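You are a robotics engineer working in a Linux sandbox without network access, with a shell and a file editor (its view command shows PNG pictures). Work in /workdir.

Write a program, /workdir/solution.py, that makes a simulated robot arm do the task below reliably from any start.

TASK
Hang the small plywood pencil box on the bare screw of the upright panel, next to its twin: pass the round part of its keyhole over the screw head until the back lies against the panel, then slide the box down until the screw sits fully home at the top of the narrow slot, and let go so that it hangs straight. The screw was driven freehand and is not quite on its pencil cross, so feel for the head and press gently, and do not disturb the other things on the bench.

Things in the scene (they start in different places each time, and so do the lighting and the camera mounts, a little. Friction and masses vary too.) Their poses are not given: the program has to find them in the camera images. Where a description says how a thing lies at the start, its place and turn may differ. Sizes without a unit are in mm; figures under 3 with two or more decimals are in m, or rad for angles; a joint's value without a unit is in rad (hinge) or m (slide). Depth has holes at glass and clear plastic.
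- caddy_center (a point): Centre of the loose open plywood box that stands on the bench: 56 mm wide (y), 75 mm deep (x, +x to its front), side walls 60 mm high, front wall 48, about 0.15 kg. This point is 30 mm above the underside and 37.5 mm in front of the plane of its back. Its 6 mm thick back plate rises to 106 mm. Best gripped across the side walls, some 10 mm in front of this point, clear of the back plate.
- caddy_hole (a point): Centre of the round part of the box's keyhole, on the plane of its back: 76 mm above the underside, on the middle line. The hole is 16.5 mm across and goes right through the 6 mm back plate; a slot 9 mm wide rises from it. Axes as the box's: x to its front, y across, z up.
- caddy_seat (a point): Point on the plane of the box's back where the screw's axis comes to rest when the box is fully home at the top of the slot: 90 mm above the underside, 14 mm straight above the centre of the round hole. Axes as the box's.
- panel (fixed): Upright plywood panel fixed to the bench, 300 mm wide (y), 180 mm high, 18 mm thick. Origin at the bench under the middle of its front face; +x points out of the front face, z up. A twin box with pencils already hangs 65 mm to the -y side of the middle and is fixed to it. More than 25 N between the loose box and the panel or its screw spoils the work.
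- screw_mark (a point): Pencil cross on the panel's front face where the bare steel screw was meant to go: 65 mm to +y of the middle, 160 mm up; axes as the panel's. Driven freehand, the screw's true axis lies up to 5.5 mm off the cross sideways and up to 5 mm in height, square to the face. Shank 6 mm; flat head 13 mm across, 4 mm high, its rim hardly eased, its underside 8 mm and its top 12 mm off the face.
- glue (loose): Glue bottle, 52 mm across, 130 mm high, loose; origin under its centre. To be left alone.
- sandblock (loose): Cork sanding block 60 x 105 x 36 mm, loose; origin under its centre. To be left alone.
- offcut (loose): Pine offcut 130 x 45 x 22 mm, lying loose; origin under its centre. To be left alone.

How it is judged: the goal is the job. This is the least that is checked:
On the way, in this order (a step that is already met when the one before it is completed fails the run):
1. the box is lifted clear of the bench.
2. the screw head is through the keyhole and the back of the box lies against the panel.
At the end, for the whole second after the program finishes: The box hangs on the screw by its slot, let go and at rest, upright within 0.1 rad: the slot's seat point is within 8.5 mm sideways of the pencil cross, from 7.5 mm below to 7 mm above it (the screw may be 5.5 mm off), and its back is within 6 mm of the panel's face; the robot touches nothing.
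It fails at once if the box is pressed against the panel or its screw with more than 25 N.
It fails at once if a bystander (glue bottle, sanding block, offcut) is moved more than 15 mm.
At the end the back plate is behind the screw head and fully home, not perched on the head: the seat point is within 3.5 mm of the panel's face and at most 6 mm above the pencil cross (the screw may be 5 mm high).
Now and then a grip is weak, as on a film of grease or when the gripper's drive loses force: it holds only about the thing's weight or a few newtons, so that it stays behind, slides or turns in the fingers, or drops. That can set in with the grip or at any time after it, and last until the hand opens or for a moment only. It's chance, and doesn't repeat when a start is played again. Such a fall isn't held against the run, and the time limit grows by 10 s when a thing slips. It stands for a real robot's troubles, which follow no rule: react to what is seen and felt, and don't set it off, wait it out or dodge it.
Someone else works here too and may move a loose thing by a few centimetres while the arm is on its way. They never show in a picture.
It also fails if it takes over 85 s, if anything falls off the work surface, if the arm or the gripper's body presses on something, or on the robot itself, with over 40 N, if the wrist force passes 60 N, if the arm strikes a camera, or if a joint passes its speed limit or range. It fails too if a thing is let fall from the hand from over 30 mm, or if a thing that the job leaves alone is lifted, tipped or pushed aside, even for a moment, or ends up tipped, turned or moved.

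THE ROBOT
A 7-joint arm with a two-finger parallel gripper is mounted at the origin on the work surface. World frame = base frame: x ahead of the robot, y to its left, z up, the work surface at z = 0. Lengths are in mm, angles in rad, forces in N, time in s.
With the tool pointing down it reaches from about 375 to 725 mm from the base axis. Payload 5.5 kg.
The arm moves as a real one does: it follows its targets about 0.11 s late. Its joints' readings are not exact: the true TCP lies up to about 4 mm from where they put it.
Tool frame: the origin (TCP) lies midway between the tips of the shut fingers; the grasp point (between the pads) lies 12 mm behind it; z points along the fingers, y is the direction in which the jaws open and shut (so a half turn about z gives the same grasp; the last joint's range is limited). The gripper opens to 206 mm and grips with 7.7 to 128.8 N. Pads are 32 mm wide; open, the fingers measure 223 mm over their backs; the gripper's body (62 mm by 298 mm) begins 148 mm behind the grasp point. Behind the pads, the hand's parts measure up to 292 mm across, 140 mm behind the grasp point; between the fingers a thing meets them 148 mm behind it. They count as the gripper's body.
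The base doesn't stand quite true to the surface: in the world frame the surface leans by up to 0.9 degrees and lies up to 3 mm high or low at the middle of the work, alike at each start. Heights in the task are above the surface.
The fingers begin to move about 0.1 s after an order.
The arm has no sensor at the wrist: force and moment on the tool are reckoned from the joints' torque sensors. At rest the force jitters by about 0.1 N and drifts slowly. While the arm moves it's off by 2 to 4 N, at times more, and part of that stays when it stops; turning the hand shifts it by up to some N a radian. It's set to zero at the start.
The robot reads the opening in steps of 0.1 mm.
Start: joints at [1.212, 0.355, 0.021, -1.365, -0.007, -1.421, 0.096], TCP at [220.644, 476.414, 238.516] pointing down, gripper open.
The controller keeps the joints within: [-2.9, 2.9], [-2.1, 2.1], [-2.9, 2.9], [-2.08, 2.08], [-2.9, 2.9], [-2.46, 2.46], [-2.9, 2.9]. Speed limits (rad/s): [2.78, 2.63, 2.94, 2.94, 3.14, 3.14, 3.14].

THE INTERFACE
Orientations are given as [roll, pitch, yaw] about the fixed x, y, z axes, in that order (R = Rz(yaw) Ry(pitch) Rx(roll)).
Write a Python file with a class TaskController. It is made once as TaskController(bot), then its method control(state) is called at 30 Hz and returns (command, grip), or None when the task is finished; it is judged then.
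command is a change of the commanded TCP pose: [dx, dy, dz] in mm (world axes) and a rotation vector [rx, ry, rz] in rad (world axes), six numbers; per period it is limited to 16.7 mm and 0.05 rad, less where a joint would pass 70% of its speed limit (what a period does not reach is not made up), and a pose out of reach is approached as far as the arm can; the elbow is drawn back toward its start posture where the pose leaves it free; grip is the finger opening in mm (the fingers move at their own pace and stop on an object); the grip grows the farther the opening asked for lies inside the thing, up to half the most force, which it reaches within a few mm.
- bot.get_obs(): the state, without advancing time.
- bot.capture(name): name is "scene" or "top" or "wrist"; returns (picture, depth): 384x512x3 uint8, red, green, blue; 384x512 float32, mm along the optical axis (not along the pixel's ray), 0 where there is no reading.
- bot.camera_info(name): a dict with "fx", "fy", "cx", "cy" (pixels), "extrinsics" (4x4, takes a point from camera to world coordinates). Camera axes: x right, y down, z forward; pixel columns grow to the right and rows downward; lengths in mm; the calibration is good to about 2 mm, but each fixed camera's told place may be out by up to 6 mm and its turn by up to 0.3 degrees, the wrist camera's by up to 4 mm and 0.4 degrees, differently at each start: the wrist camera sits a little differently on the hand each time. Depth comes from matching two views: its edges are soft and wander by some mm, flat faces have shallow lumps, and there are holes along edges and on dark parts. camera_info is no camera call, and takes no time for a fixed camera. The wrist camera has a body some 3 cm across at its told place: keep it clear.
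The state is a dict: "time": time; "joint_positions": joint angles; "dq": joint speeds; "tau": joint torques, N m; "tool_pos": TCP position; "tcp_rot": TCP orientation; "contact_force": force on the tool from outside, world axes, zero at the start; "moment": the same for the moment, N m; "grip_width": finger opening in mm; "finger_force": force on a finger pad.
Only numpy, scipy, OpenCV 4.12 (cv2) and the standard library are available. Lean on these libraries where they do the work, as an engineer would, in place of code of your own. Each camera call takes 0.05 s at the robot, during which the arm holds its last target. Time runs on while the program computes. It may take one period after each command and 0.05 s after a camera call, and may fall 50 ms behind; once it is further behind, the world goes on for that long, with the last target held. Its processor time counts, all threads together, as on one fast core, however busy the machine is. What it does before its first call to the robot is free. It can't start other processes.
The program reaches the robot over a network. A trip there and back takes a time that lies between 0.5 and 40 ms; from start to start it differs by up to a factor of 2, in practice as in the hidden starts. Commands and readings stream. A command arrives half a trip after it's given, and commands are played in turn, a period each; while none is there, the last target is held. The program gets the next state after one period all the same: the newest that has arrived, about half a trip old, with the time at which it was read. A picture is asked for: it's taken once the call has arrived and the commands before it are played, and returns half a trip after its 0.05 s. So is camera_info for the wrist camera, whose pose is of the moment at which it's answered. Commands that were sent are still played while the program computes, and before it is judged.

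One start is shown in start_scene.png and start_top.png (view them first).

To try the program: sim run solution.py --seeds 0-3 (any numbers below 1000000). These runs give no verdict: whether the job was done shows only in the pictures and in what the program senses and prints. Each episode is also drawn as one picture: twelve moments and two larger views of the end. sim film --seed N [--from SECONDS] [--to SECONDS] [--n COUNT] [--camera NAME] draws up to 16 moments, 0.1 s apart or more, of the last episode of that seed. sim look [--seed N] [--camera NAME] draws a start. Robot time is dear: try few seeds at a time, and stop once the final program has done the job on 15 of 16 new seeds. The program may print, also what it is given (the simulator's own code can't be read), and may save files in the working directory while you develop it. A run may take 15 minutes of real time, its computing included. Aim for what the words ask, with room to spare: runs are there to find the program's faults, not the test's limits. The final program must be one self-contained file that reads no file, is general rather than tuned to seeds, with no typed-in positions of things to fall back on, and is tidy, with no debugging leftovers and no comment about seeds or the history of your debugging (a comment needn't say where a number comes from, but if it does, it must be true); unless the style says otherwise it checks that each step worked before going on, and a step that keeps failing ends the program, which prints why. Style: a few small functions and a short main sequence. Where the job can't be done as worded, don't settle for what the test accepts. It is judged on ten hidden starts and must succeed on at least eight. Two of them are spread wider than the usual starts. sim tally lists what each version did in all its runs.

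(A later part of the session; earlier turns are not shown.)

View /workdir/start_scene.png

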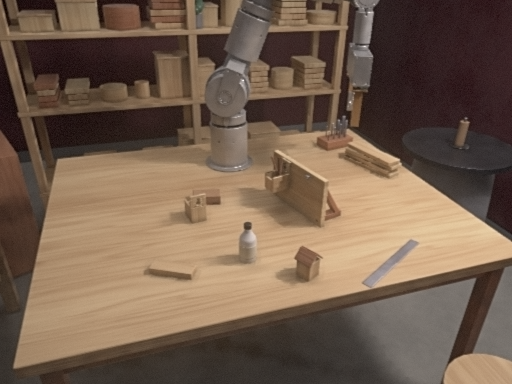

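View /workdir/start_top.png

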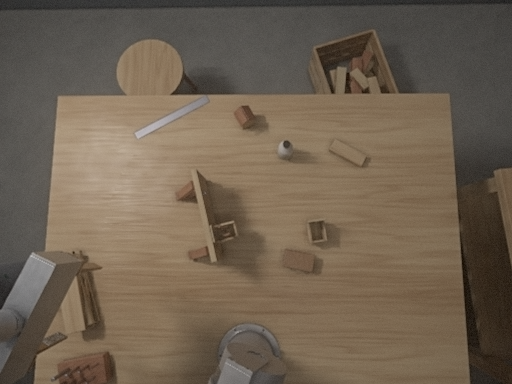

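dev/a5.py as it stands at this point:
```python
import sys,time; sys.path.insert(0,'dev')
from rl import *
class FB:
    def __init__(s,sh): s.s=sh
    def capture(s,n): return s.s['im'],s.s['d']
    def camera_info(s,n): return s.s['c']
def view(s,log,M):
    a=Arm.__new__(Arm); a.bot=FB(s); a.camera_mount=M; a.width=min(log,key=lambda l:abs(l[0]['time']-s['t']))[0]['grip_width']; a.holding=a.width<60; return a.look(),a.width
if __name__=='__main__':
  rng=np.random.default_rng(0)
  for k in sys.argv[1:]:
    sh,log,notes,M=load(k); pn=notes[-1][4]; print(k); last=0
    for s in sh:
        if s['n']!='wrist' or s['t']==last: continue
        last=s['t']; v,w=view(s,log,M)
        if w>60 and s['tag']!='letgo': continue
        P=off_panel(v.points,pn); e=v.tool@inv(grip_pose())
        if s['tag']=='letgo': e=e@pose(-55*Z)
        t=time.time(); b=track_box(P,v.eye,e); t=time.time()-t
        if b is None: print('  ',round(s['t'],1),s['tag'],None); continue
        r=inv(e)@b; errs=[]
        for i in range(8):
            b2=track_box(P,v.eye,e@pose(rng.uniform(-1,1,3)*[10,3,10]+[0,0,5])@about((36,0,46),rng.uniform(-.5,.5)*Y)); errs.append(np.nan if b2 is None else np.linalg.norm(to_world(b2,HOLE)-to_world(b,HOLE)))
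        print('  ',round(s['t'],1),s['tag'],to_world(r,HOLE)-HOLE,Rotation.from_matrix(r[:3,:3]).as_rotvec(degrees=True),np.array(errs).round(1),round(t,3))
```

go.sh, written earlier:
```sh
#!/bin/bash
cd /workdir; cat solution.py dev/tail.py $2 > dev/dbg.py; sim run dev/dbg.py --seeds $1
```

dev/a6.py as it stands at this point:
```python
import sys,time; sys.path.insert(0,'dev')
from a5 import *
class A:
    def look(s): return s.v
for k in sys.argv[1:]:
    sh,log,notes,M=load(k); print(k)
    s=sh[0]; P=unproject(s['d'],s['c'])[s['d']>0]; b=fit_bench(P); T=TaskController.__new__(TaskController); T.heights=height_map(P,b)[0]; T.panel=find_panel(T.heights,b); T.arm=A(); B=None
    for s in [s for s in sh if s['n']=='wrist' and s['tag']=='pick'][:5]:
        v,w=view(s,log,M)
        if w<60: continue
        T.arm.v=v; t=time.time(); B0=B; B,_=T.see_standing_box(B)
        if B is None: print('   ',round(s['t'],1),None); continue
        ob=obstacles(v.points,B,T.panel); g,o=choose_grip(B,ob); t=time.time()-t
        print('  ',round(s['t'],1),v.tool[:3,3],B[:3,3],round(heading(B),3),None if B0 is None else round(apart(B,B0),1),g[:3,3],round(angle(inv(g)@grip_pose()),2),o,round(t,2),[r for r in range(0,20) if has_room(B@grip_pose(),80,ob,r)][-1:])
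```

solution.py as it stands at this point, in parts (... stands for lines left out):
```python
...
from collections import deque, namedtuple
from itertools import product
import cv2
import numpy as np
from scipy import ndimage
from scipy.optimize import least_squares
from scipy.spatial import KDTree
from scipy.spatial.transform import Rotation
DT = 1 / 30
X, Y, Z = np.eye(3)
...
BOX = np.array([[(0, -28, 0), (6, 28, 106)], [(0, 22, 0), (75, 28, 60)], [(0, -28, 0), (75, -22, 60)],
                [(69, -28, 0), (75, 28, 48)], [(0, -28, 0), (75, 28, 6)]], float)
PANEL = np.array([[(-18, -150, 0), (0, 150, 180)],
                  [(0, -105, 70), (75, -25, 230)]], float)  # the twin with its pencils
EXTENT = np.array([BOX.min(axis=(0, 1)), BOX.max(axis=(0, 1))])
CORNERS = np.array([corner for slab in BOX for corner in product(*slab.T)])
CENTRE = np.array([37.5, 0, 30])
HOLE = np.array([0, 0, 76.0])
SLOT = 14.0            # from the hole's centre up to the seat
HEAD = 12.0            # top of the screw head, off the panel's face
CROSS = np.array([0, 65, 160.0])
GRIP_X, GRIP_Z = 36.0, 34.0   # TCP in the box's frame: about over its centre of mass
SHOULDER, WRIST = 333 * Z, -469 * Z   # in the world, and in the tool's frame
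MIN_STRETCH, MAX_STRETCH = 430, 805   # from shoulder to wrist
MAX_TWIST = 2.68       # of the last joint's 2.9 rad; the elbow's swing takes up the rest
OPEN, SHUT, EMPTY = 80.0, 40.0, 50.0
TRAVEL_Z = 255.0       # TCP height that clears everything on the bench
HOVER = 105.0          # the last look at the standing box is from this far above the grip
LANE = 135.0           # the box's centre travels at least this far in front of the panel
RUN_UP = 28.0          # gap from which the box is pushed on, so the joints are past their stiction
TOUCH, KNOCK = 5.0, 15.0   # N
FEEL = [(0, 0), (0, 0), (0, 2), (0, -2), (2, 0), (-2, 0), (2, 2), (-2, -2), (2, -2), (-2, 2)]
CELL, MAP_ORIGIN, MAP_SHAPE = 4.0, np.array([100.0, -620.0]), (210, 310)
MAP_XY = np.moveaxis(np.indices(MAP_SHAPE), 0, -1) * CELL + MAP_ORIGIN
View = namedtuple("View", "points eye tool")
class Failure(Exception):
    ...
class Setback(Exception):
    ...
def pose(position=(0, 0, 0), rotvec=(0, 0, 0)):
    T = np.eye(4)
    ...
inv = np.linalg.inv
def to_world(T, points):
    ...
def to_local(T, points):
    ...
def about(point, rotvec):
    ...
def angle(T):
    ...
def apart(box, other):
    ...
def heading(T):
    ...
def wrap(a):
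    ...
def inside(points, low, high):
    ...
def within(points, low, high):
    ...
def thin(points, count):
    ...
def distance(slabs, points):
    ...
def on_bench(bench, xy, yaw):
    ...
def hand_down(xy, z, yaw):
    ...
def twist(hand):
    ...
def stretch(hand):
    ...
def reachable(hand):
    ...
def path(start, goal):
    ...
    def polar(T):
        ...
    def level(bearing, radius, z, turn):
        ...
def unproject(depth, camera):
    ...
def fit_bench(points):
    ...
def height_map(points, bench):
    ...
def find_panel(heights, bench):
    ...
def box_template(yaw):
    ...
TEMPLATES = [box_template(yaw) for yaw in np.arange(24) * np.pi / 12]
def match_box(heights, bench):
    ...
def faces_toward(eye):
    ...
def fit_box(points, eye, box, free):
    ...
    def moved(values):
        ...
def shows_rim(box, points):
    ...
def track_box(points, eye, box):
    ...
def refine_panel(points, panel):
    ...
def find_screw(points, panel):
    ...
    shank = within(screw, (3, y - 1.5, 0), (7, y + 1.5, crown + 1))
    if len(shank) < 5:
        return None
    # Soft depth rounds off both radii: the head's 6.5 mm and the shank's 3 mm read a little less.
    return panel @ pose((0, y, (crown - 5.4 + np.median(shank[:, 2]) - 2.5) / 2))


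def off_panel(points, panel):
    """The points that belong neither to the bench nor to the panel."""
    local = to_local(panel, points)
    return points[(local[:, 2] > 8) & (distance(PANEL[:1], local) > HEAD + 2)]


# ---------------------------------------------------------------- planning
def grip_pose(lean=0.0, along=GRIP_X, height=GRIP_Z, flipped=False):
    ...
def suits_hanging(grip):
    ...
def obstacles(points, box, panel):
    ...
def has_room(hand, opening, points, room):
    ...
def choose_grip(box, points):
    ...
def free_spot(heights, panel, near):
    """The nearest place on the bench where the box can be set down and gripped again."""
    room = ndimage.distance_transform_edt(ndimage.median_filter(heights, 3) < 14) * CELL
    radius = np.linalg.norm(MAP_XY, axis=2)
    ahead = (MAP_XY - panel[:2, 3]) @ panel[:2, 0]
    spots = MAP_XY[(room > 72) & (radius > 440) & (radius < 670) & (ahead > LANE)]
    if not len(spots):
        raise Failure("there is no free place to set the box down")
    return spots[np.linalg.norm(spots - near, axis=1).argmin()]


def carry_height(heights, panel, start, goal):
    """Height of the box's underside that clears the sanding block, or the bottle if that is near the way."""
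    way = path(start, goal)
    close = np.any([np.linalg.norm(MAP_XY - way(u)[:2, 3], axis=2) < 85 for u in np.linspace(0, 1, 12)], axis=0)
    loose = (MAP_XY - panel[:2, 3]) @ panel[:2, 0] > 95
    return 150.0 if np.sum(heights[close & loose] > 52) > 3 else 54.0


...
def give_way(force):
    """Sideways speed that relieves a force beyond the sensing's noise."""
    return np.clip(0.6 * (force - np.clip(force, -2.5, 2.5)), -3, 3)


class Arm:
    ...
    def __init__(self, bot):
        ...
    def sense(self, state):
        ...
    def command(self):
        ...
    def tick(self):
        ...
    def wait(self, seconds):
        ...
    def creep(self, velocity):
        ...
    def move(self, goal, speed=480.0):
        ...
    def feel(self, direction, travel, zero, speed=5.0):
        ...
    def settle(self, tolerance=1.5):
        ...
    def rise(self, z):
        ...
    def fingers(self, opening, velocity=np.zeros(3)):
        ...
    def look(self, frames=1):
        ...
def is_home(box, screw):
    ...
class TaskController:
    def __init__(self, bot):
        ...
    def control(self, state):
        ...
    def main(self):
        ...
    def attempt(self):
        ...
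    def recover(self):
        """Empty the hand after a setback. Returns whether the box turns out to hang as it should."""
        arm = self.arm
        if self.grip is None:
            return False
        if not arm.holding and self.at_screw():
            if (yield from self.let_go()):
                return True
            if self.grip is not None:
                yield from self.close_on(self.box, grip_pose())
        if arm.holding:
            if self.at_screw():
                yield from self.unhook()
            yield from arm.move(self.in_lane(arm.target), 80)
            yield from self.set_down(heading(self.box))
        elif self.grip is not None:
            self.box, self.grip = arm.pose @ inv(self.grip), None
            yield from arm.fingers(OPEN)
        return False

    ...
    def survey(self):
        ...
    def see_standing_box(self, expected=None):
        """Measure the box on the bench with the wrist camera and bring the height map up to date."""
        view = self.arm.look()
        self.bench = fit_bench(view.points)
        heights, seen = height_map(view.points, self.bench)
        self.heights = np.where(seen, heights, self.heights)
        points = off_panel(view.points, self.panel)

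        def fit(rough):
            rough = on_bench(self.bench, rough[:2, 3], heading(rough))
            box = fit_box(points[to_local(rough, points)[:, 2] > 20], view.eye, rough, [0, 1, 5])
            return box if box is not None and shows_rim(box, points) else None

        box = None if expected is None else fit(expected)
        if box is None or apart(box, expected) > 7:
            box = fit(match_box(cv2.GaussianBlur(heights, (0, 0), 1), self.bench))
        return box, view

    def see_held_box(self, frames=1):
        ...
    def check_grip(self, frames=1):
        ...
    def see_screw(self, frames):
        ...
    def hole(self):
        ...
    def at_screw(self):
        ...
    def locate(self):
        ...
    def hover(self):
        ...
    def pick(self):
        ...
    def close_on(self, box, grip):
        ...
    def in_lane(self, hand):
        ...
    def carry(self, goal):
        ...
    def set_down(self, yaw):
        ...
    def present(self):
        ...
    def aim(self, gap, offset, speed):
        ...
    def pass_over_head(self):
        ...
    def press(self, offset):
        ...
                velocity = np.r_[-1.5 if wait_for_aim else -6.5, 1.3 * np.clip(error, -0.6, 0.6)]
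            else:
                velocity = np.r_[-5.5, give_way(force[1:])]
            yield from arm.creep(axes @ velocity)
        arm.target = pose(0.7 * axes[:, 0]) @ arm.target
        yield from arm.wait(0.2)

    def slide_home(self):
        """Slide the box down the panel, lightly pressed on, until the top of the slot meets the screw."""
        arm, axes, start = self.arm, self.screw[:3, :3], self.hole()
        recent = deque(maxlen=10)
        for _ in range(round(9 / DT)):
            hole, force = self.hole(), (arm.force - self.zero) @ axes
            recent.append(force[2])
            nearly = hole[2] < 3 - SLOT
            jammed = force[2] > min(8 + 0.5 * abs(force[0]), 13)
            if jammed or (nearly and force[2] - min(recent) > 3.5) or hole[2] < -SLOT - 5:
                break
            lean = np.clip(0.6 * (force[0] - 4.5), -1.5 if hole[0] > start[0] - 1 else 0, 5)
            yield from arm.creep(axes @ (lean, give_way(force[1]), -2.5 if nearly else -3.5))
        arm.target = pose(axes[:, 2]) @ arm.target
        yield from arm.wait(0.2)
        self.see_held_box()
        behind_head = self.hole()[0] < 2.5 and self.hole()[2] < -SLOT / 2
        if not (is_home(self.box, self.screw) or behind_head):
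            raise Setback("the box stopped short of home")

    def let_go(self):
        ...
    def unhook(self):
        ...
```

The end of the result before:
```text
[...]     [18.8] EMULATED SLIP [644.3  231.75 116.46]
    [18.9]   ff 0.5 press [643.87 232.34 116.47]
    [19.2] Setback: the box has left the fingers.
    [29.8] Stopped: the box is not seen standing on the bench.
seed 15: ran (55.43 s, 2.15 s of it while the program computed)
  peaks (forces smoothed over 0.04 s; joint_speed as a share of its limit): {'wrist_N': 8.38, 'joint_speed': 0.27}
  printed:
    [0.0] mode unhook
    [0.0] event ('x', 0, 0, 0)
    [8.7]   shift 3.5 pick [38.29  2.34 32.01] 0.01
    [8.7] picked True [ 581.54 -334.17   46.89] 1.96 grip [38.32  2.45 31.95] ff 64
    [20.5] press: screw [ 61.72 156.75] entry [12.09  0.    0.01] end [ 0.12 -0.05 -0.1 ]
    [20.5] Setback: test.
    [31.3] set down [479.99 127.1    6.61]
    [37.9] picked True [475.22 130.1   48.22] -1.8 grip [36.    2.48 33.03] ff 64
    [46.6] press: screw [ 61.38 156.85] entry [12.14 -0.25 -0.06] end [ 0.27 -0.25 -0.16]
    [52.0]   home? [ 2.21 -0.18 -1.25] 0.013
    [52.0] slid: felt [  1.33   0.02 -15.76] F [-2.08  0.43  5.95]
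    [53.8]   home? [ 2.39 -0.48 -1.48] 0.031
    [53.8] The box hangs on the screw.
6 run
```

```bash
cd /workdir; sim film --seed 12 --from 11.9 --to 12.7 --n 8 --camera scene; sim film --seed 14 --from 18.8 --to 19.6 --n 8 --camera wrist; python3 -c "
import sys; sys.path.insert(0,'dev')
from a5 import *
ims=[]
for k in (96395,7998):
    sh=[s for s in load(k)[0] if s['n']=='wrist'][-3:]; ims.append(np.hstack([s['im'][:270,:,::-1] for s in sh]))
cv2.imwrite('m.png',np.vstack(ims)); trace(13757,26,33.5)
sh,log,notes,M=load(13757); f=np.array([np.linalg.norm(l[0]['contact_force']) for l in log]); print(log[f.argmax()][0]['time'])
"
```

View /workdir/m.png

View /workdir/p.png

```text
picture: /workdir/pics/part_0_12.png
picture: /workdir/pics/part_1_14.png
28.775
```

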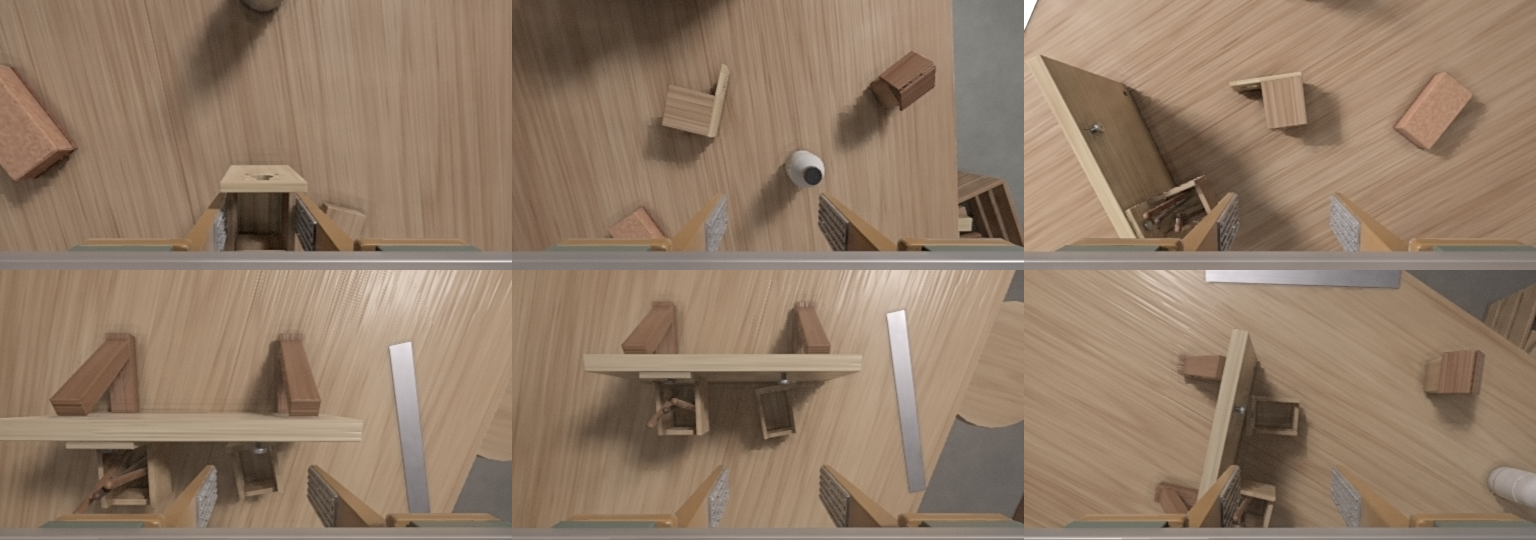

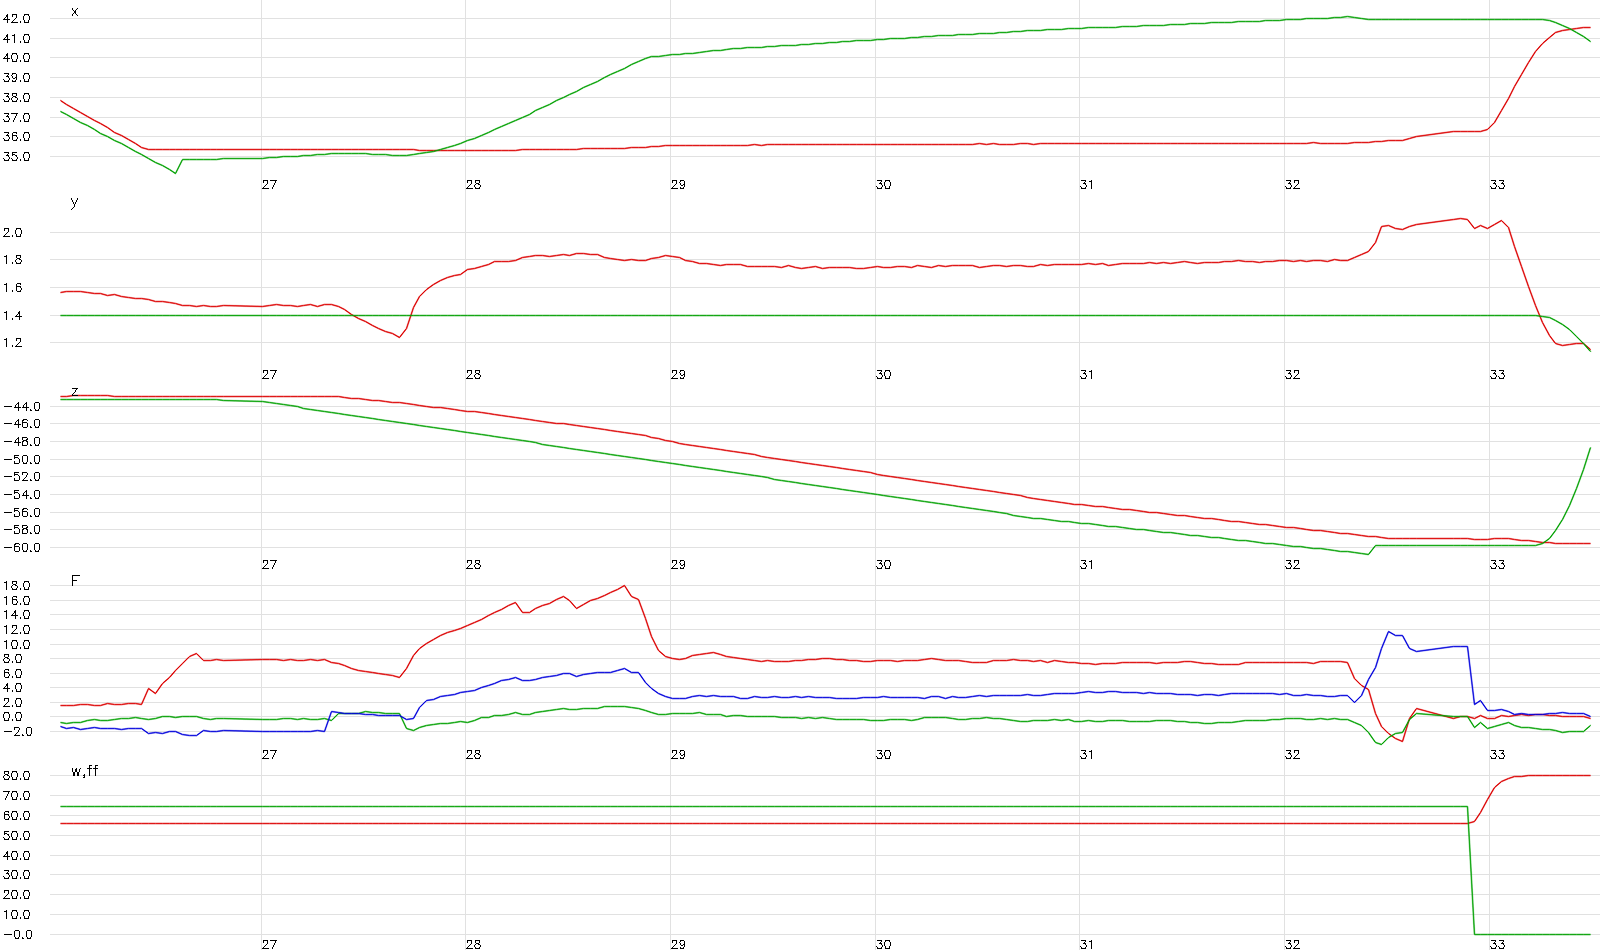

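```bash
cd /workdir; cp solution.py dev/sol_v1.py; python3 - <<'E'
s=open('solution.py').read()
def rep(a,b):
    global s
    assert s.count(a)==1,(a,s.count(a)); s=s.replace(a,b)
a=s.index("    def slide_home"); b=s.index("        behind_head")
s=s[:a]+'''    def ease_off(self):
        """Take the pressure off the panel, which the joints' friction would keep up, and stay just clear of it."""
        arm, out = self.arm, self.screw[:3, 0]
        touching = arm.pose[:3, 3] @ out
        for _ in range(round(1.5 / DT)):
            if (arm.force - self.zero) @ out < 1.5 or arm.pose[:3, 3] @ out > touching + 0.25:
                break
            yield from arm.creep(6 * out)
        arm.target = pose((touching + 0.7 - arm.target[:3, 3] @ out) * out) @ arm.target
        yield from arm.wait(0.7)

    def slide_home(self):
        """Slide the box down the panel until the top of the slot meets the screw."""
        yield from self.ease_off()
        arm, axes = self.arm, self.screw[:3, :3]
        recent = deque(maxlen=10)
        for _ in range(round(9 / DT)):
            height, force = self.hole()[2], (arm.force - self.zero) @ axes
            recent.append(force[2])
            nearly = height < 3 - SLOT
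            jammed = force[2] > min(8 + 0.5 * abs(force[0]), 13)
            if jammed or (nearly and force[2] - min(recent) > 3.5) or height < -SLOT - 5:
                break
            yield from arm.creep(axes @ np.r_[give_way(force[:2]), -2.5 if nearly else -3.5])
        arm.target = pose(axes[:, 2]) @ arm.target
        yield from arm.wait(0.2)
        self.see_held_box()
'''+s[b:]
rep("np.clip(0.6 * (force - np.clip(force, -2.5, 2.5)), -3, 3)","np.clip(0.7 * (force - np.clip(force, -3, 3)), -5, 5)")
open('solution.py','w').write(s)
E
dev/go.sh 4,10,13,15 | grep -v -e drawn -e key; python3 -c "
import sys; sys.path.insert(0,'dev')
from a5 import *
out=[]
for k in (77950,13757,11207,84328):
    L=[l[0]['time'] for l in load(k)[1] if l[2]=='slide']; trace(k,L[0]-1,L[-1]+.5); a=cv2.imread('p.png'); out.append(cv2.resize(a[:760],None,fx=.62,fy=.85,interpolation=3))
cv2.imwrite('p.png',np.vstack([np.hstack(out[:2]),np.hstack(out[2:])]))"
```

View /workdir/p.png

```text
seed 4: ran (30.19 s, 1.13 s of it while the program computed)
  peaks (forces smoothed over 0.04 s; joint_speed as a share of its limit): {'wrist_N': 11.04, 'joint_speed': 0.38}
  printed:
    [8.8] picked True [ 541.78 -121.5    43.99] -1.26 grip [35.43 -0.87 33.25] ff 64
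    [19.9] press: screw [ 63.68 158.82] entry [12.26 -0.05  0.  ] end [-0.   -0.05 -0.05]
    [26.9]   home? [ 0.11 -0.87 -1.75] 0.024
    [26.9] slid: felt [  0.31   0.01 -15.69] F [-2.1  -0.86  5.78]
    [28.6]   home? [ 1.74 -0.46 -1.62] 0.025
    [28.6] The box hangs on the screw.
seed 10: ran (29.65 s, 1.19 s of it while the program computed)
  peaks (forces smoothed over 0.04 s; joint_speed as a share of its limit): {'wrist_N': 7.56, 'joint_speed': 0.45}
  printed:
    [8.5] picked True [ 465.94 -129.7    45.33] -0.9 grip [35.34  1.39 33.34] ff 64
    [19.2] press: screw [ 56.79 156.6 ] entry [12.21 -0.4  -0.33] end [0.34 0.39 0.7 ]
    [26.3]   home? [ 2.    0.04 -1.19] 0.017
    [26.3] slid: felt [  1.46   0.41 -15.84] F [0.97 0.21 6.18]
    [28.1]   home? [ 1.74 -0.06 -1.83] 0.023
    [28.1] The box hangs on the screw.
seed 13: ran (29.32 s, 1.48 s of it while the program computed)
  peaks (forces smoothed over 0.04 s; joint_speed as a share of its limit): {'wrist_N': 6.35, 'joint_speed': 0.29}; upsets: ['caddy was moved 32 mm at 3.0 s']
  printed:
    [8.5]   shift 4.2 pick [33.95 -3.48 33.31] 0.0
    [8.5] picked True [ 563.41 -174.8    49.8 ] -2.04 grip [34.05 -3.46 33.28] ff 64
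    [19.6] press: screw [ 59.29 164.4 ] entry [12.27 -0.01  0.01] end [ 0.07 -0.01 -0.  ]
    [26.0]   home? [ 0.57 -0.3  -0.89] 0.009
    [26.0] slid: felt [  0.36  -0.02 -15.31] F [-0.64 -0.92  5.83]
    [27.7]   home? [ 0.91  0.23 -0.64] 0.023
    [27.7] The box hangs on the screw.
seed 15: ran (30.96 s, 1.3 s of it while the program computed)
  peaks (forces smoothed over 0.04 s; joint_speed as a share of its limit): {'wrist_N': 6.83, 'joint_speed': 0.27}
  printed:
    [8.7]   shift 3.8 pick [38.63  2.28 32.02] 0.02
    [8.7] picked True [ 581.29 -334.56   46.78] 1.95 grip [38.6   2.22 32.01] ff 64
    [21.0] press: screw [ 61.87 156.61] entry [12.09 -0.01  0.02] end [ 0.31 -0.11 -0.08]
    [27.3]   home? [ 1.37  0.17 -1.08] 0.011
    [27.3] slid: felt [  0.66   0.02 -15.6 ] F [-2.32 -0.72  5.36]
    [29.4]   home? [ 1.99  0.38 -0.98] 0.031
    [29.4] The box hangs on the screw.
4 run
```

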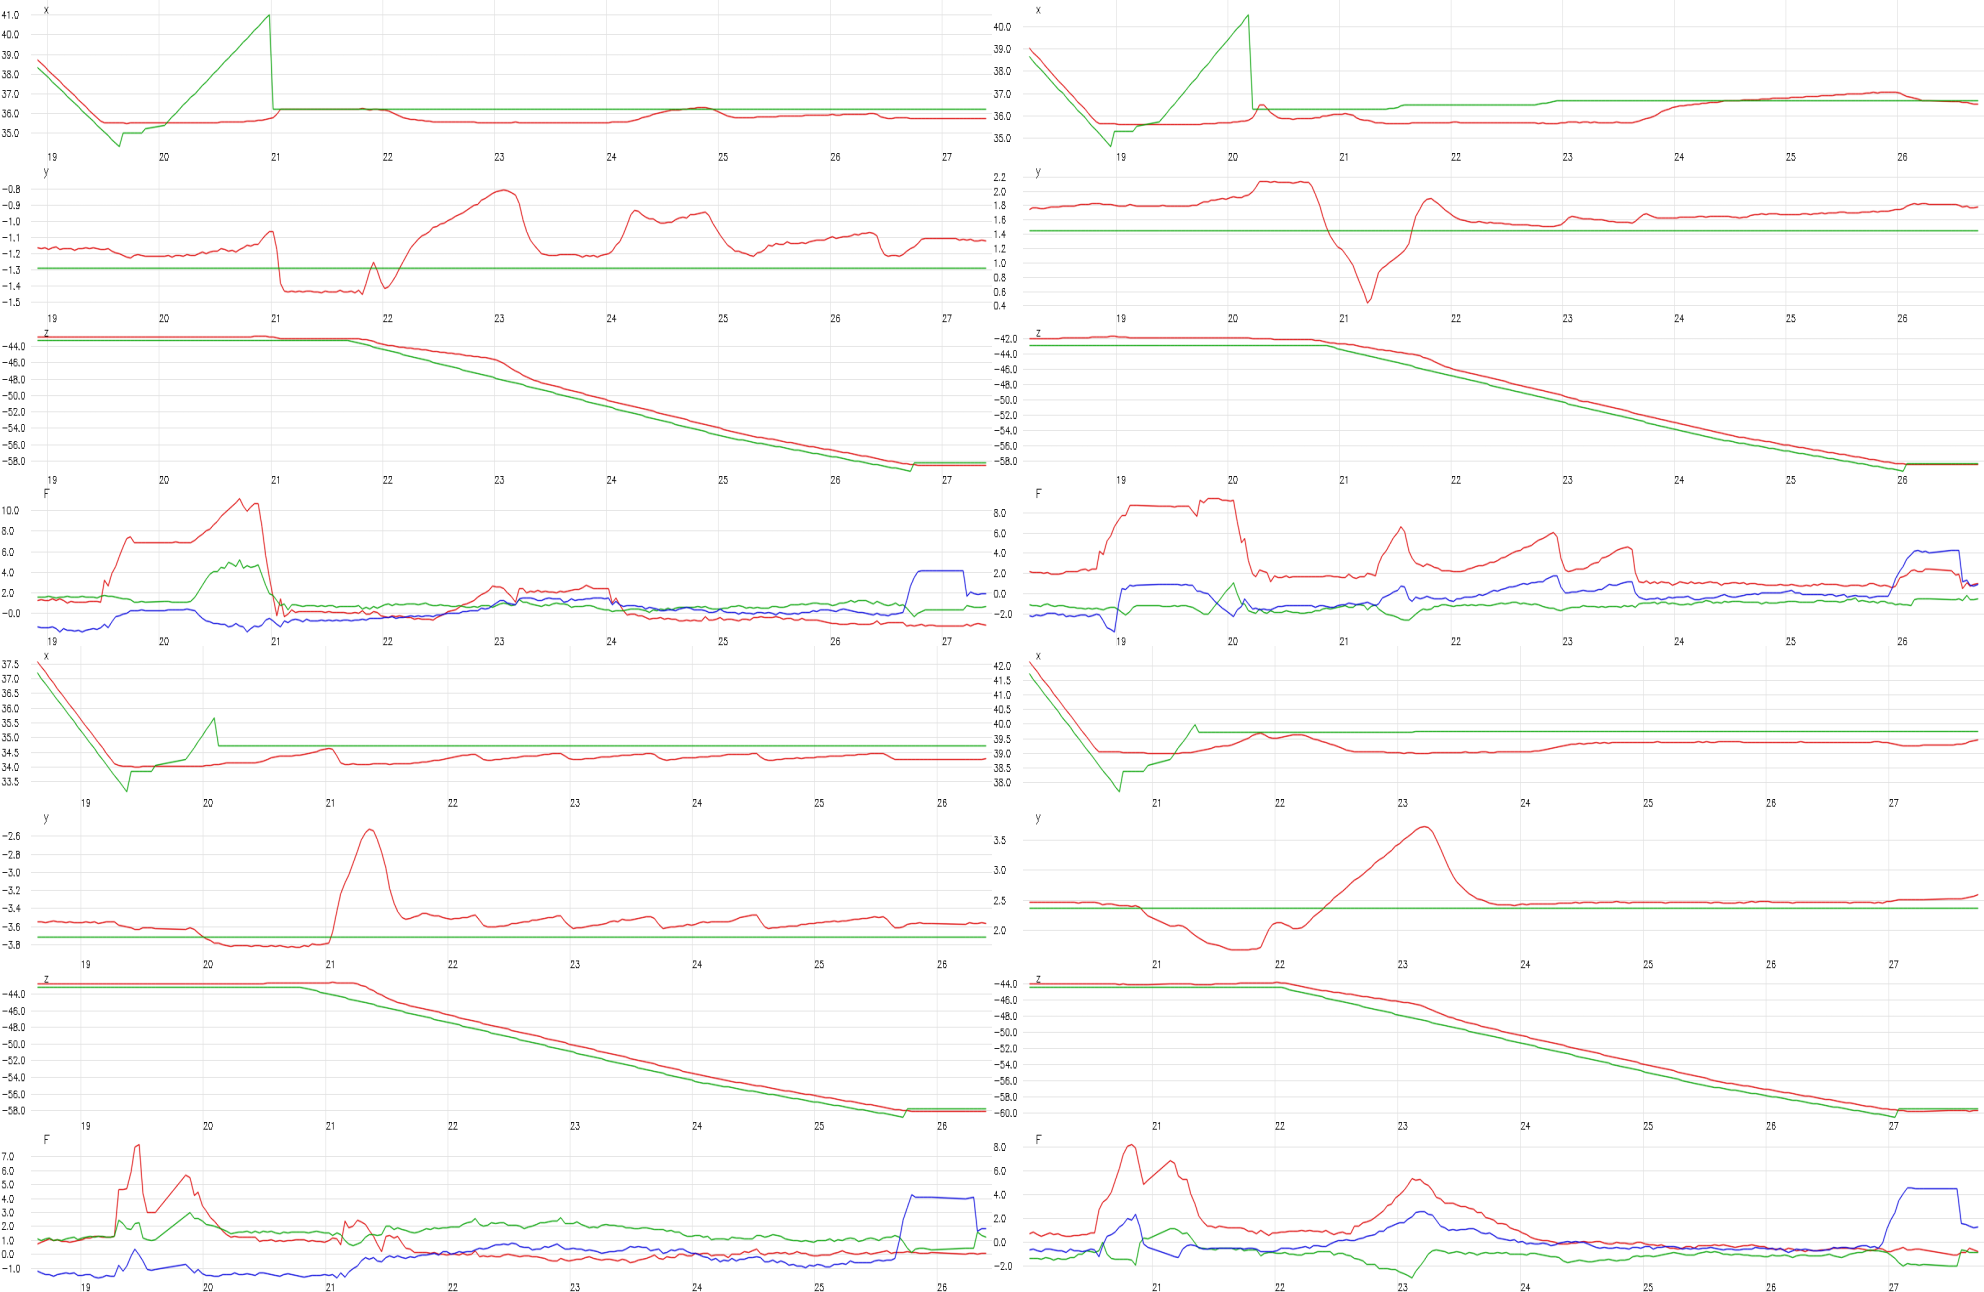

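```bash
cd /workdir; python3 - <<'E'
s=open('solution.py').read()
def rep(a,b):
    global s
    assert s.count(a)==1,(a,s.count(a)); s=s.replace(a,b)
rep('''def off_panel(points, panel):
    """The points that belong neither to the bench nor to the panel."""''','''def ahead_of(panel):
    """How far each cell of the map lies in front of the panel's face."""
    return (MAP_XY - panel[:2, 3]) @ panel[:2, 0]


def off_panel(points, panel, margin=HEAD + 2):
    """The points that belong neither to the bench nor to the panel and its screw."""''')
rep("distance(PANEL[:1], local) > HEAD + 2","distance(PANEL[:1], local) > margin")
rep("    ahead = (MAP_XY - panel[:2, 3]) @ panel[:2, 0]\n","")
rep("(ahead > LANE)","(ahead_of(panel) > LANE)")
rep("(MAP_XY - panel[:2, 3]) @ panel[:2, 0] > 95","ahead_of(panel) > 95")
rep('''        points = off_panel(view.points, self.panel)

        def fit''','''        heights[(heights > 140) | (np.abs(ahead_of(self.panel) + 10) < 14)] = 0
        points = off_panel(view.points, self.panel, 4)

        def fit''')
rep('''                yield from self.close_on(self.box, grip_pose())
''','''                yield from self.close_on(self.box, pose(self.grip[1, 3] * Y) @ grip_pose())
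                self.see_held_box()
''')
open('solution.py','w').write(s)
E
sed -i "s/and s\['tag'\]=='pick'\]\[:5\]/and s['tag']=='pick']/" dev/a6.py; OMP_NUM_THREADS=1 python3 dev/a6.py 7998 96395
cat dev/drop.py dev/d2.py > dev/d1.py; cat >> dev/d1.py <<'E'
EV={7998:('press',3.3,8,56.6),14793:('press',3.9,8,56.6),9291:('slide',2.6,8,56.6),0:('x',0,0,0)}
MODES={83916:'rehang'}
E
dev/go.sh 11,14,17,20 dev/d1.py | grep -v -e drawn -e key
```

```text
7998
   3.4 [ 601.77 -100.17  253.8 ] [ 678.14 -148.95   -1.48] 2.698 None [36.  0. 34.] 0.0 80.0 0.2 [19]
   4.7 [ 647.62 -133.73  137.51] [ 678.09 -151.45   -0.83] 2.686 2.8 [36.  0. 34.] 0.0 80.0 0.08 [19]
   22.9 [646.97 173.5  255.15] [628.44 261.65   0.74] -1.09 451.9 [36.  0. 34.] 0.3 80.0 0.28 []
   27.6 [605.79 195.65 254.58] [622.92 261.65   0.24] -1.087 5.8 [36.  0. 34.] 0.3 80.0 0.12 []
96395
   4.5 [ 580.81 -335.32  255.21] [ 633.7  -258.25    1.39] -1.741 None [36.  0. 34.] 0.0 80.0 0.23 [19]
   5.8 [ 628.94 -294.39  139.74] [ 633.44 -259.44    0.94] -1.753 1.8 [36.  0. 34.] 0.0 80.0 0.09 [19]
    14.0 None
    19.5 None
seed 11: ran (70.39 s, 2.61 s of it while the program computed)
  peaks (forces smoothed over 0.04 s; joint_speed as a share of its limit): {'wrist_N': 10.42, 'joint_speed': 0.27}
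  printed:
    [0.0] mode rehang
    [0.0] event ('x', 0, 0, 0)
    [8.3] picked True [ 427.84 -231.07   43.86] 2.03 grip [37.44 -2.96 33.19] ff 64
    [19.7] press: screw [ 67.46 163.89] entry [12.28 -0.18  0.01] end [ 0.29 -0.23 -0.12]
    [25.9]   home? [ 1.54  0.06 -0.68] 0.021
    [25.9] slid: felt [  0.97  -0.09 -15.33] F [-0.14 -1.1   5.04]
    [27.6]   home? [ 2.26 -0.46 -0.95] 0.033
    [28.9]   home? [ 2.53 -0.46 -0.91] 0.034
    [43.7] set down [439.69 135.17  -1.57]
    [50.4] picked True [443.36 135.97  44.53] -1.77 grip [36.31 -3.03 33.04] ff 64
    [60.0] press: screw [ 67.12 164.29] entry [12.09 -0.11  0.01] end [ 0.14 -0.22 -0.16]
    [67.0]   home? [ 1.28  0.25 -1.26] 0.014
    [67.0] slid: felt [  0.87   0.   -15.74] F [-1.01 -1.35  6.29]
    [68.7]   home? [ 2.53  0.02 -1.36] 0.034
    [68.7] The box hangs on the screw.
seed 14: ran (59.87 s, 2.27 s of it while the program computed)
  peaks (forces smoothed over 0.04 s; joint_speed as a share of its limit): {'wrist_N': 9.78, 'joint_speed': 0.31}
  printed:
    [0.0] mode 
    [0.0] event ('press', 3.3, 8, 56.6)
    [8.1] picked True [ 677.75 -152.71   46.24] 2.69 grip [36.43 -2.   33.44] ff 64
    [19.1] EMULATED SLIP [644.16 231.46 116.53]
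    [19.2]   ff 1.2 press [643.98 232.15 116.54]
    [19.5]   ff 64.4 press [643.51 233.37 116.68]
    [20.9] press: screw [ 68.61 160.89] entry [12.16 -0.15  0.02] end [-3.3  -0.02  0.05]
    [20.9]   shift 9.7 press [30.79 -1.93 37.69] 0.11
    [20.9] Setback: the box gives way in the fingers.
    [31.9] set down [646.25 170.65   2.14]
    [38.9] picked True [652.   166.43  47.66] -1.29 grip [35.54 -1.78 33.76] ff 64
    [49.7] press: screw [ 68.85 160.74] entry [12.25  0.14  0.79] end [-0.    0.52 -0.4 ]
    [56.5]   home? [ 0.29  0.88 -1.19] 0.013
    [56.5] slid: felt [  0.57   0.17 -15.32] F [-1.14 -1.36  5.25]
    [58.2]   home? [ 1.74 -0.74 -0.79] 0.031
    [58.2] The box hangs on the screw.
seed 17: ran (25.75 s, 1.23 s of it while the program computed)
  peaks (forces smoothed over 0.04 s; joint_speed as a share of its limit): {'wrist_N': 11.27, 'joint_speed': 0.3}
  printed:
    [0.0] mode 
    [0.0] event ('press', 3.9, 8, 56.6)
    [8.6] picked True [ 520.23 -253.71   50.1 ] -2.3 grip [35.11 -0.72 32.97] ff 64
    [19.6] EMULATED SLIP [654.09  61.39 115.64]
    [19.8]   ff 0.0 press [654.1   62.14 115.65]
    [20.0]   ff 64.8 press [654.23  63.53 115.79]
    [20.4] press: screw [ 62.67 159.25] entry [12.16  0.33 -0.13] end [ 0.1  -0.25  0.11]
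    [20.4]   shift 16.0 press [34.65 -0.91 49.38] 0.01
    [22.6]   home? [ 2.17 -0.63 -2.06] 0.022
    [22.6] slid: felt [ 0.66 -0.65 -0.31] F [-4.6   1.14 10.66]
    [24.2]   home? [ 1.15 -0.29 -1.41] 0.024
    [24.2] The box hangs on the screw.
seed 20: ran (24.71 s, 1.23 s of it while the program computed)
  peaks (forces smoothed over 0.04 s; joint_speed as a share of its limit): {'wrist_N': 6.87, 'joint_speed': 0.3}; upsets: ['caddy was moved 26 mm at 2.3 s']
  printed:
    [0.0] mode 
    [0.0] event ('slide', 2.6, 8, 56.6)
    [7.8] picked True [450.34 -43.82  46.92] -3.08 grip [35.56 -1.53 33.15] ff 64
    [18.0] press: screw [ 59.31 156.18] entry [12.29  0.02  0.02] end [ 0.32 -0.    0.  ]
    [20.6] EMULATED SLIP [555.28 178.7  107.28]
    [20.8]   ff 2.1 slide [555.23 178.69 106.78]
    [21.1]   ff 64.3 slide [555.38 178.56 105.97]
    [21.3]   shift 9.8 slide [35.32 -1.46 43.71] 0.03
    [21.3]   home? [ 2.88  1.14 -1.48] 0.039
    [21.3] slid: felt [ 0.83  0.16 -6.09] F [-0.59  0.71  9.53]
    [23.1]   home? [ 3.12  0.96 -1.28] 0.046
    [23.1] The box hangs on the screw.
4 run
```

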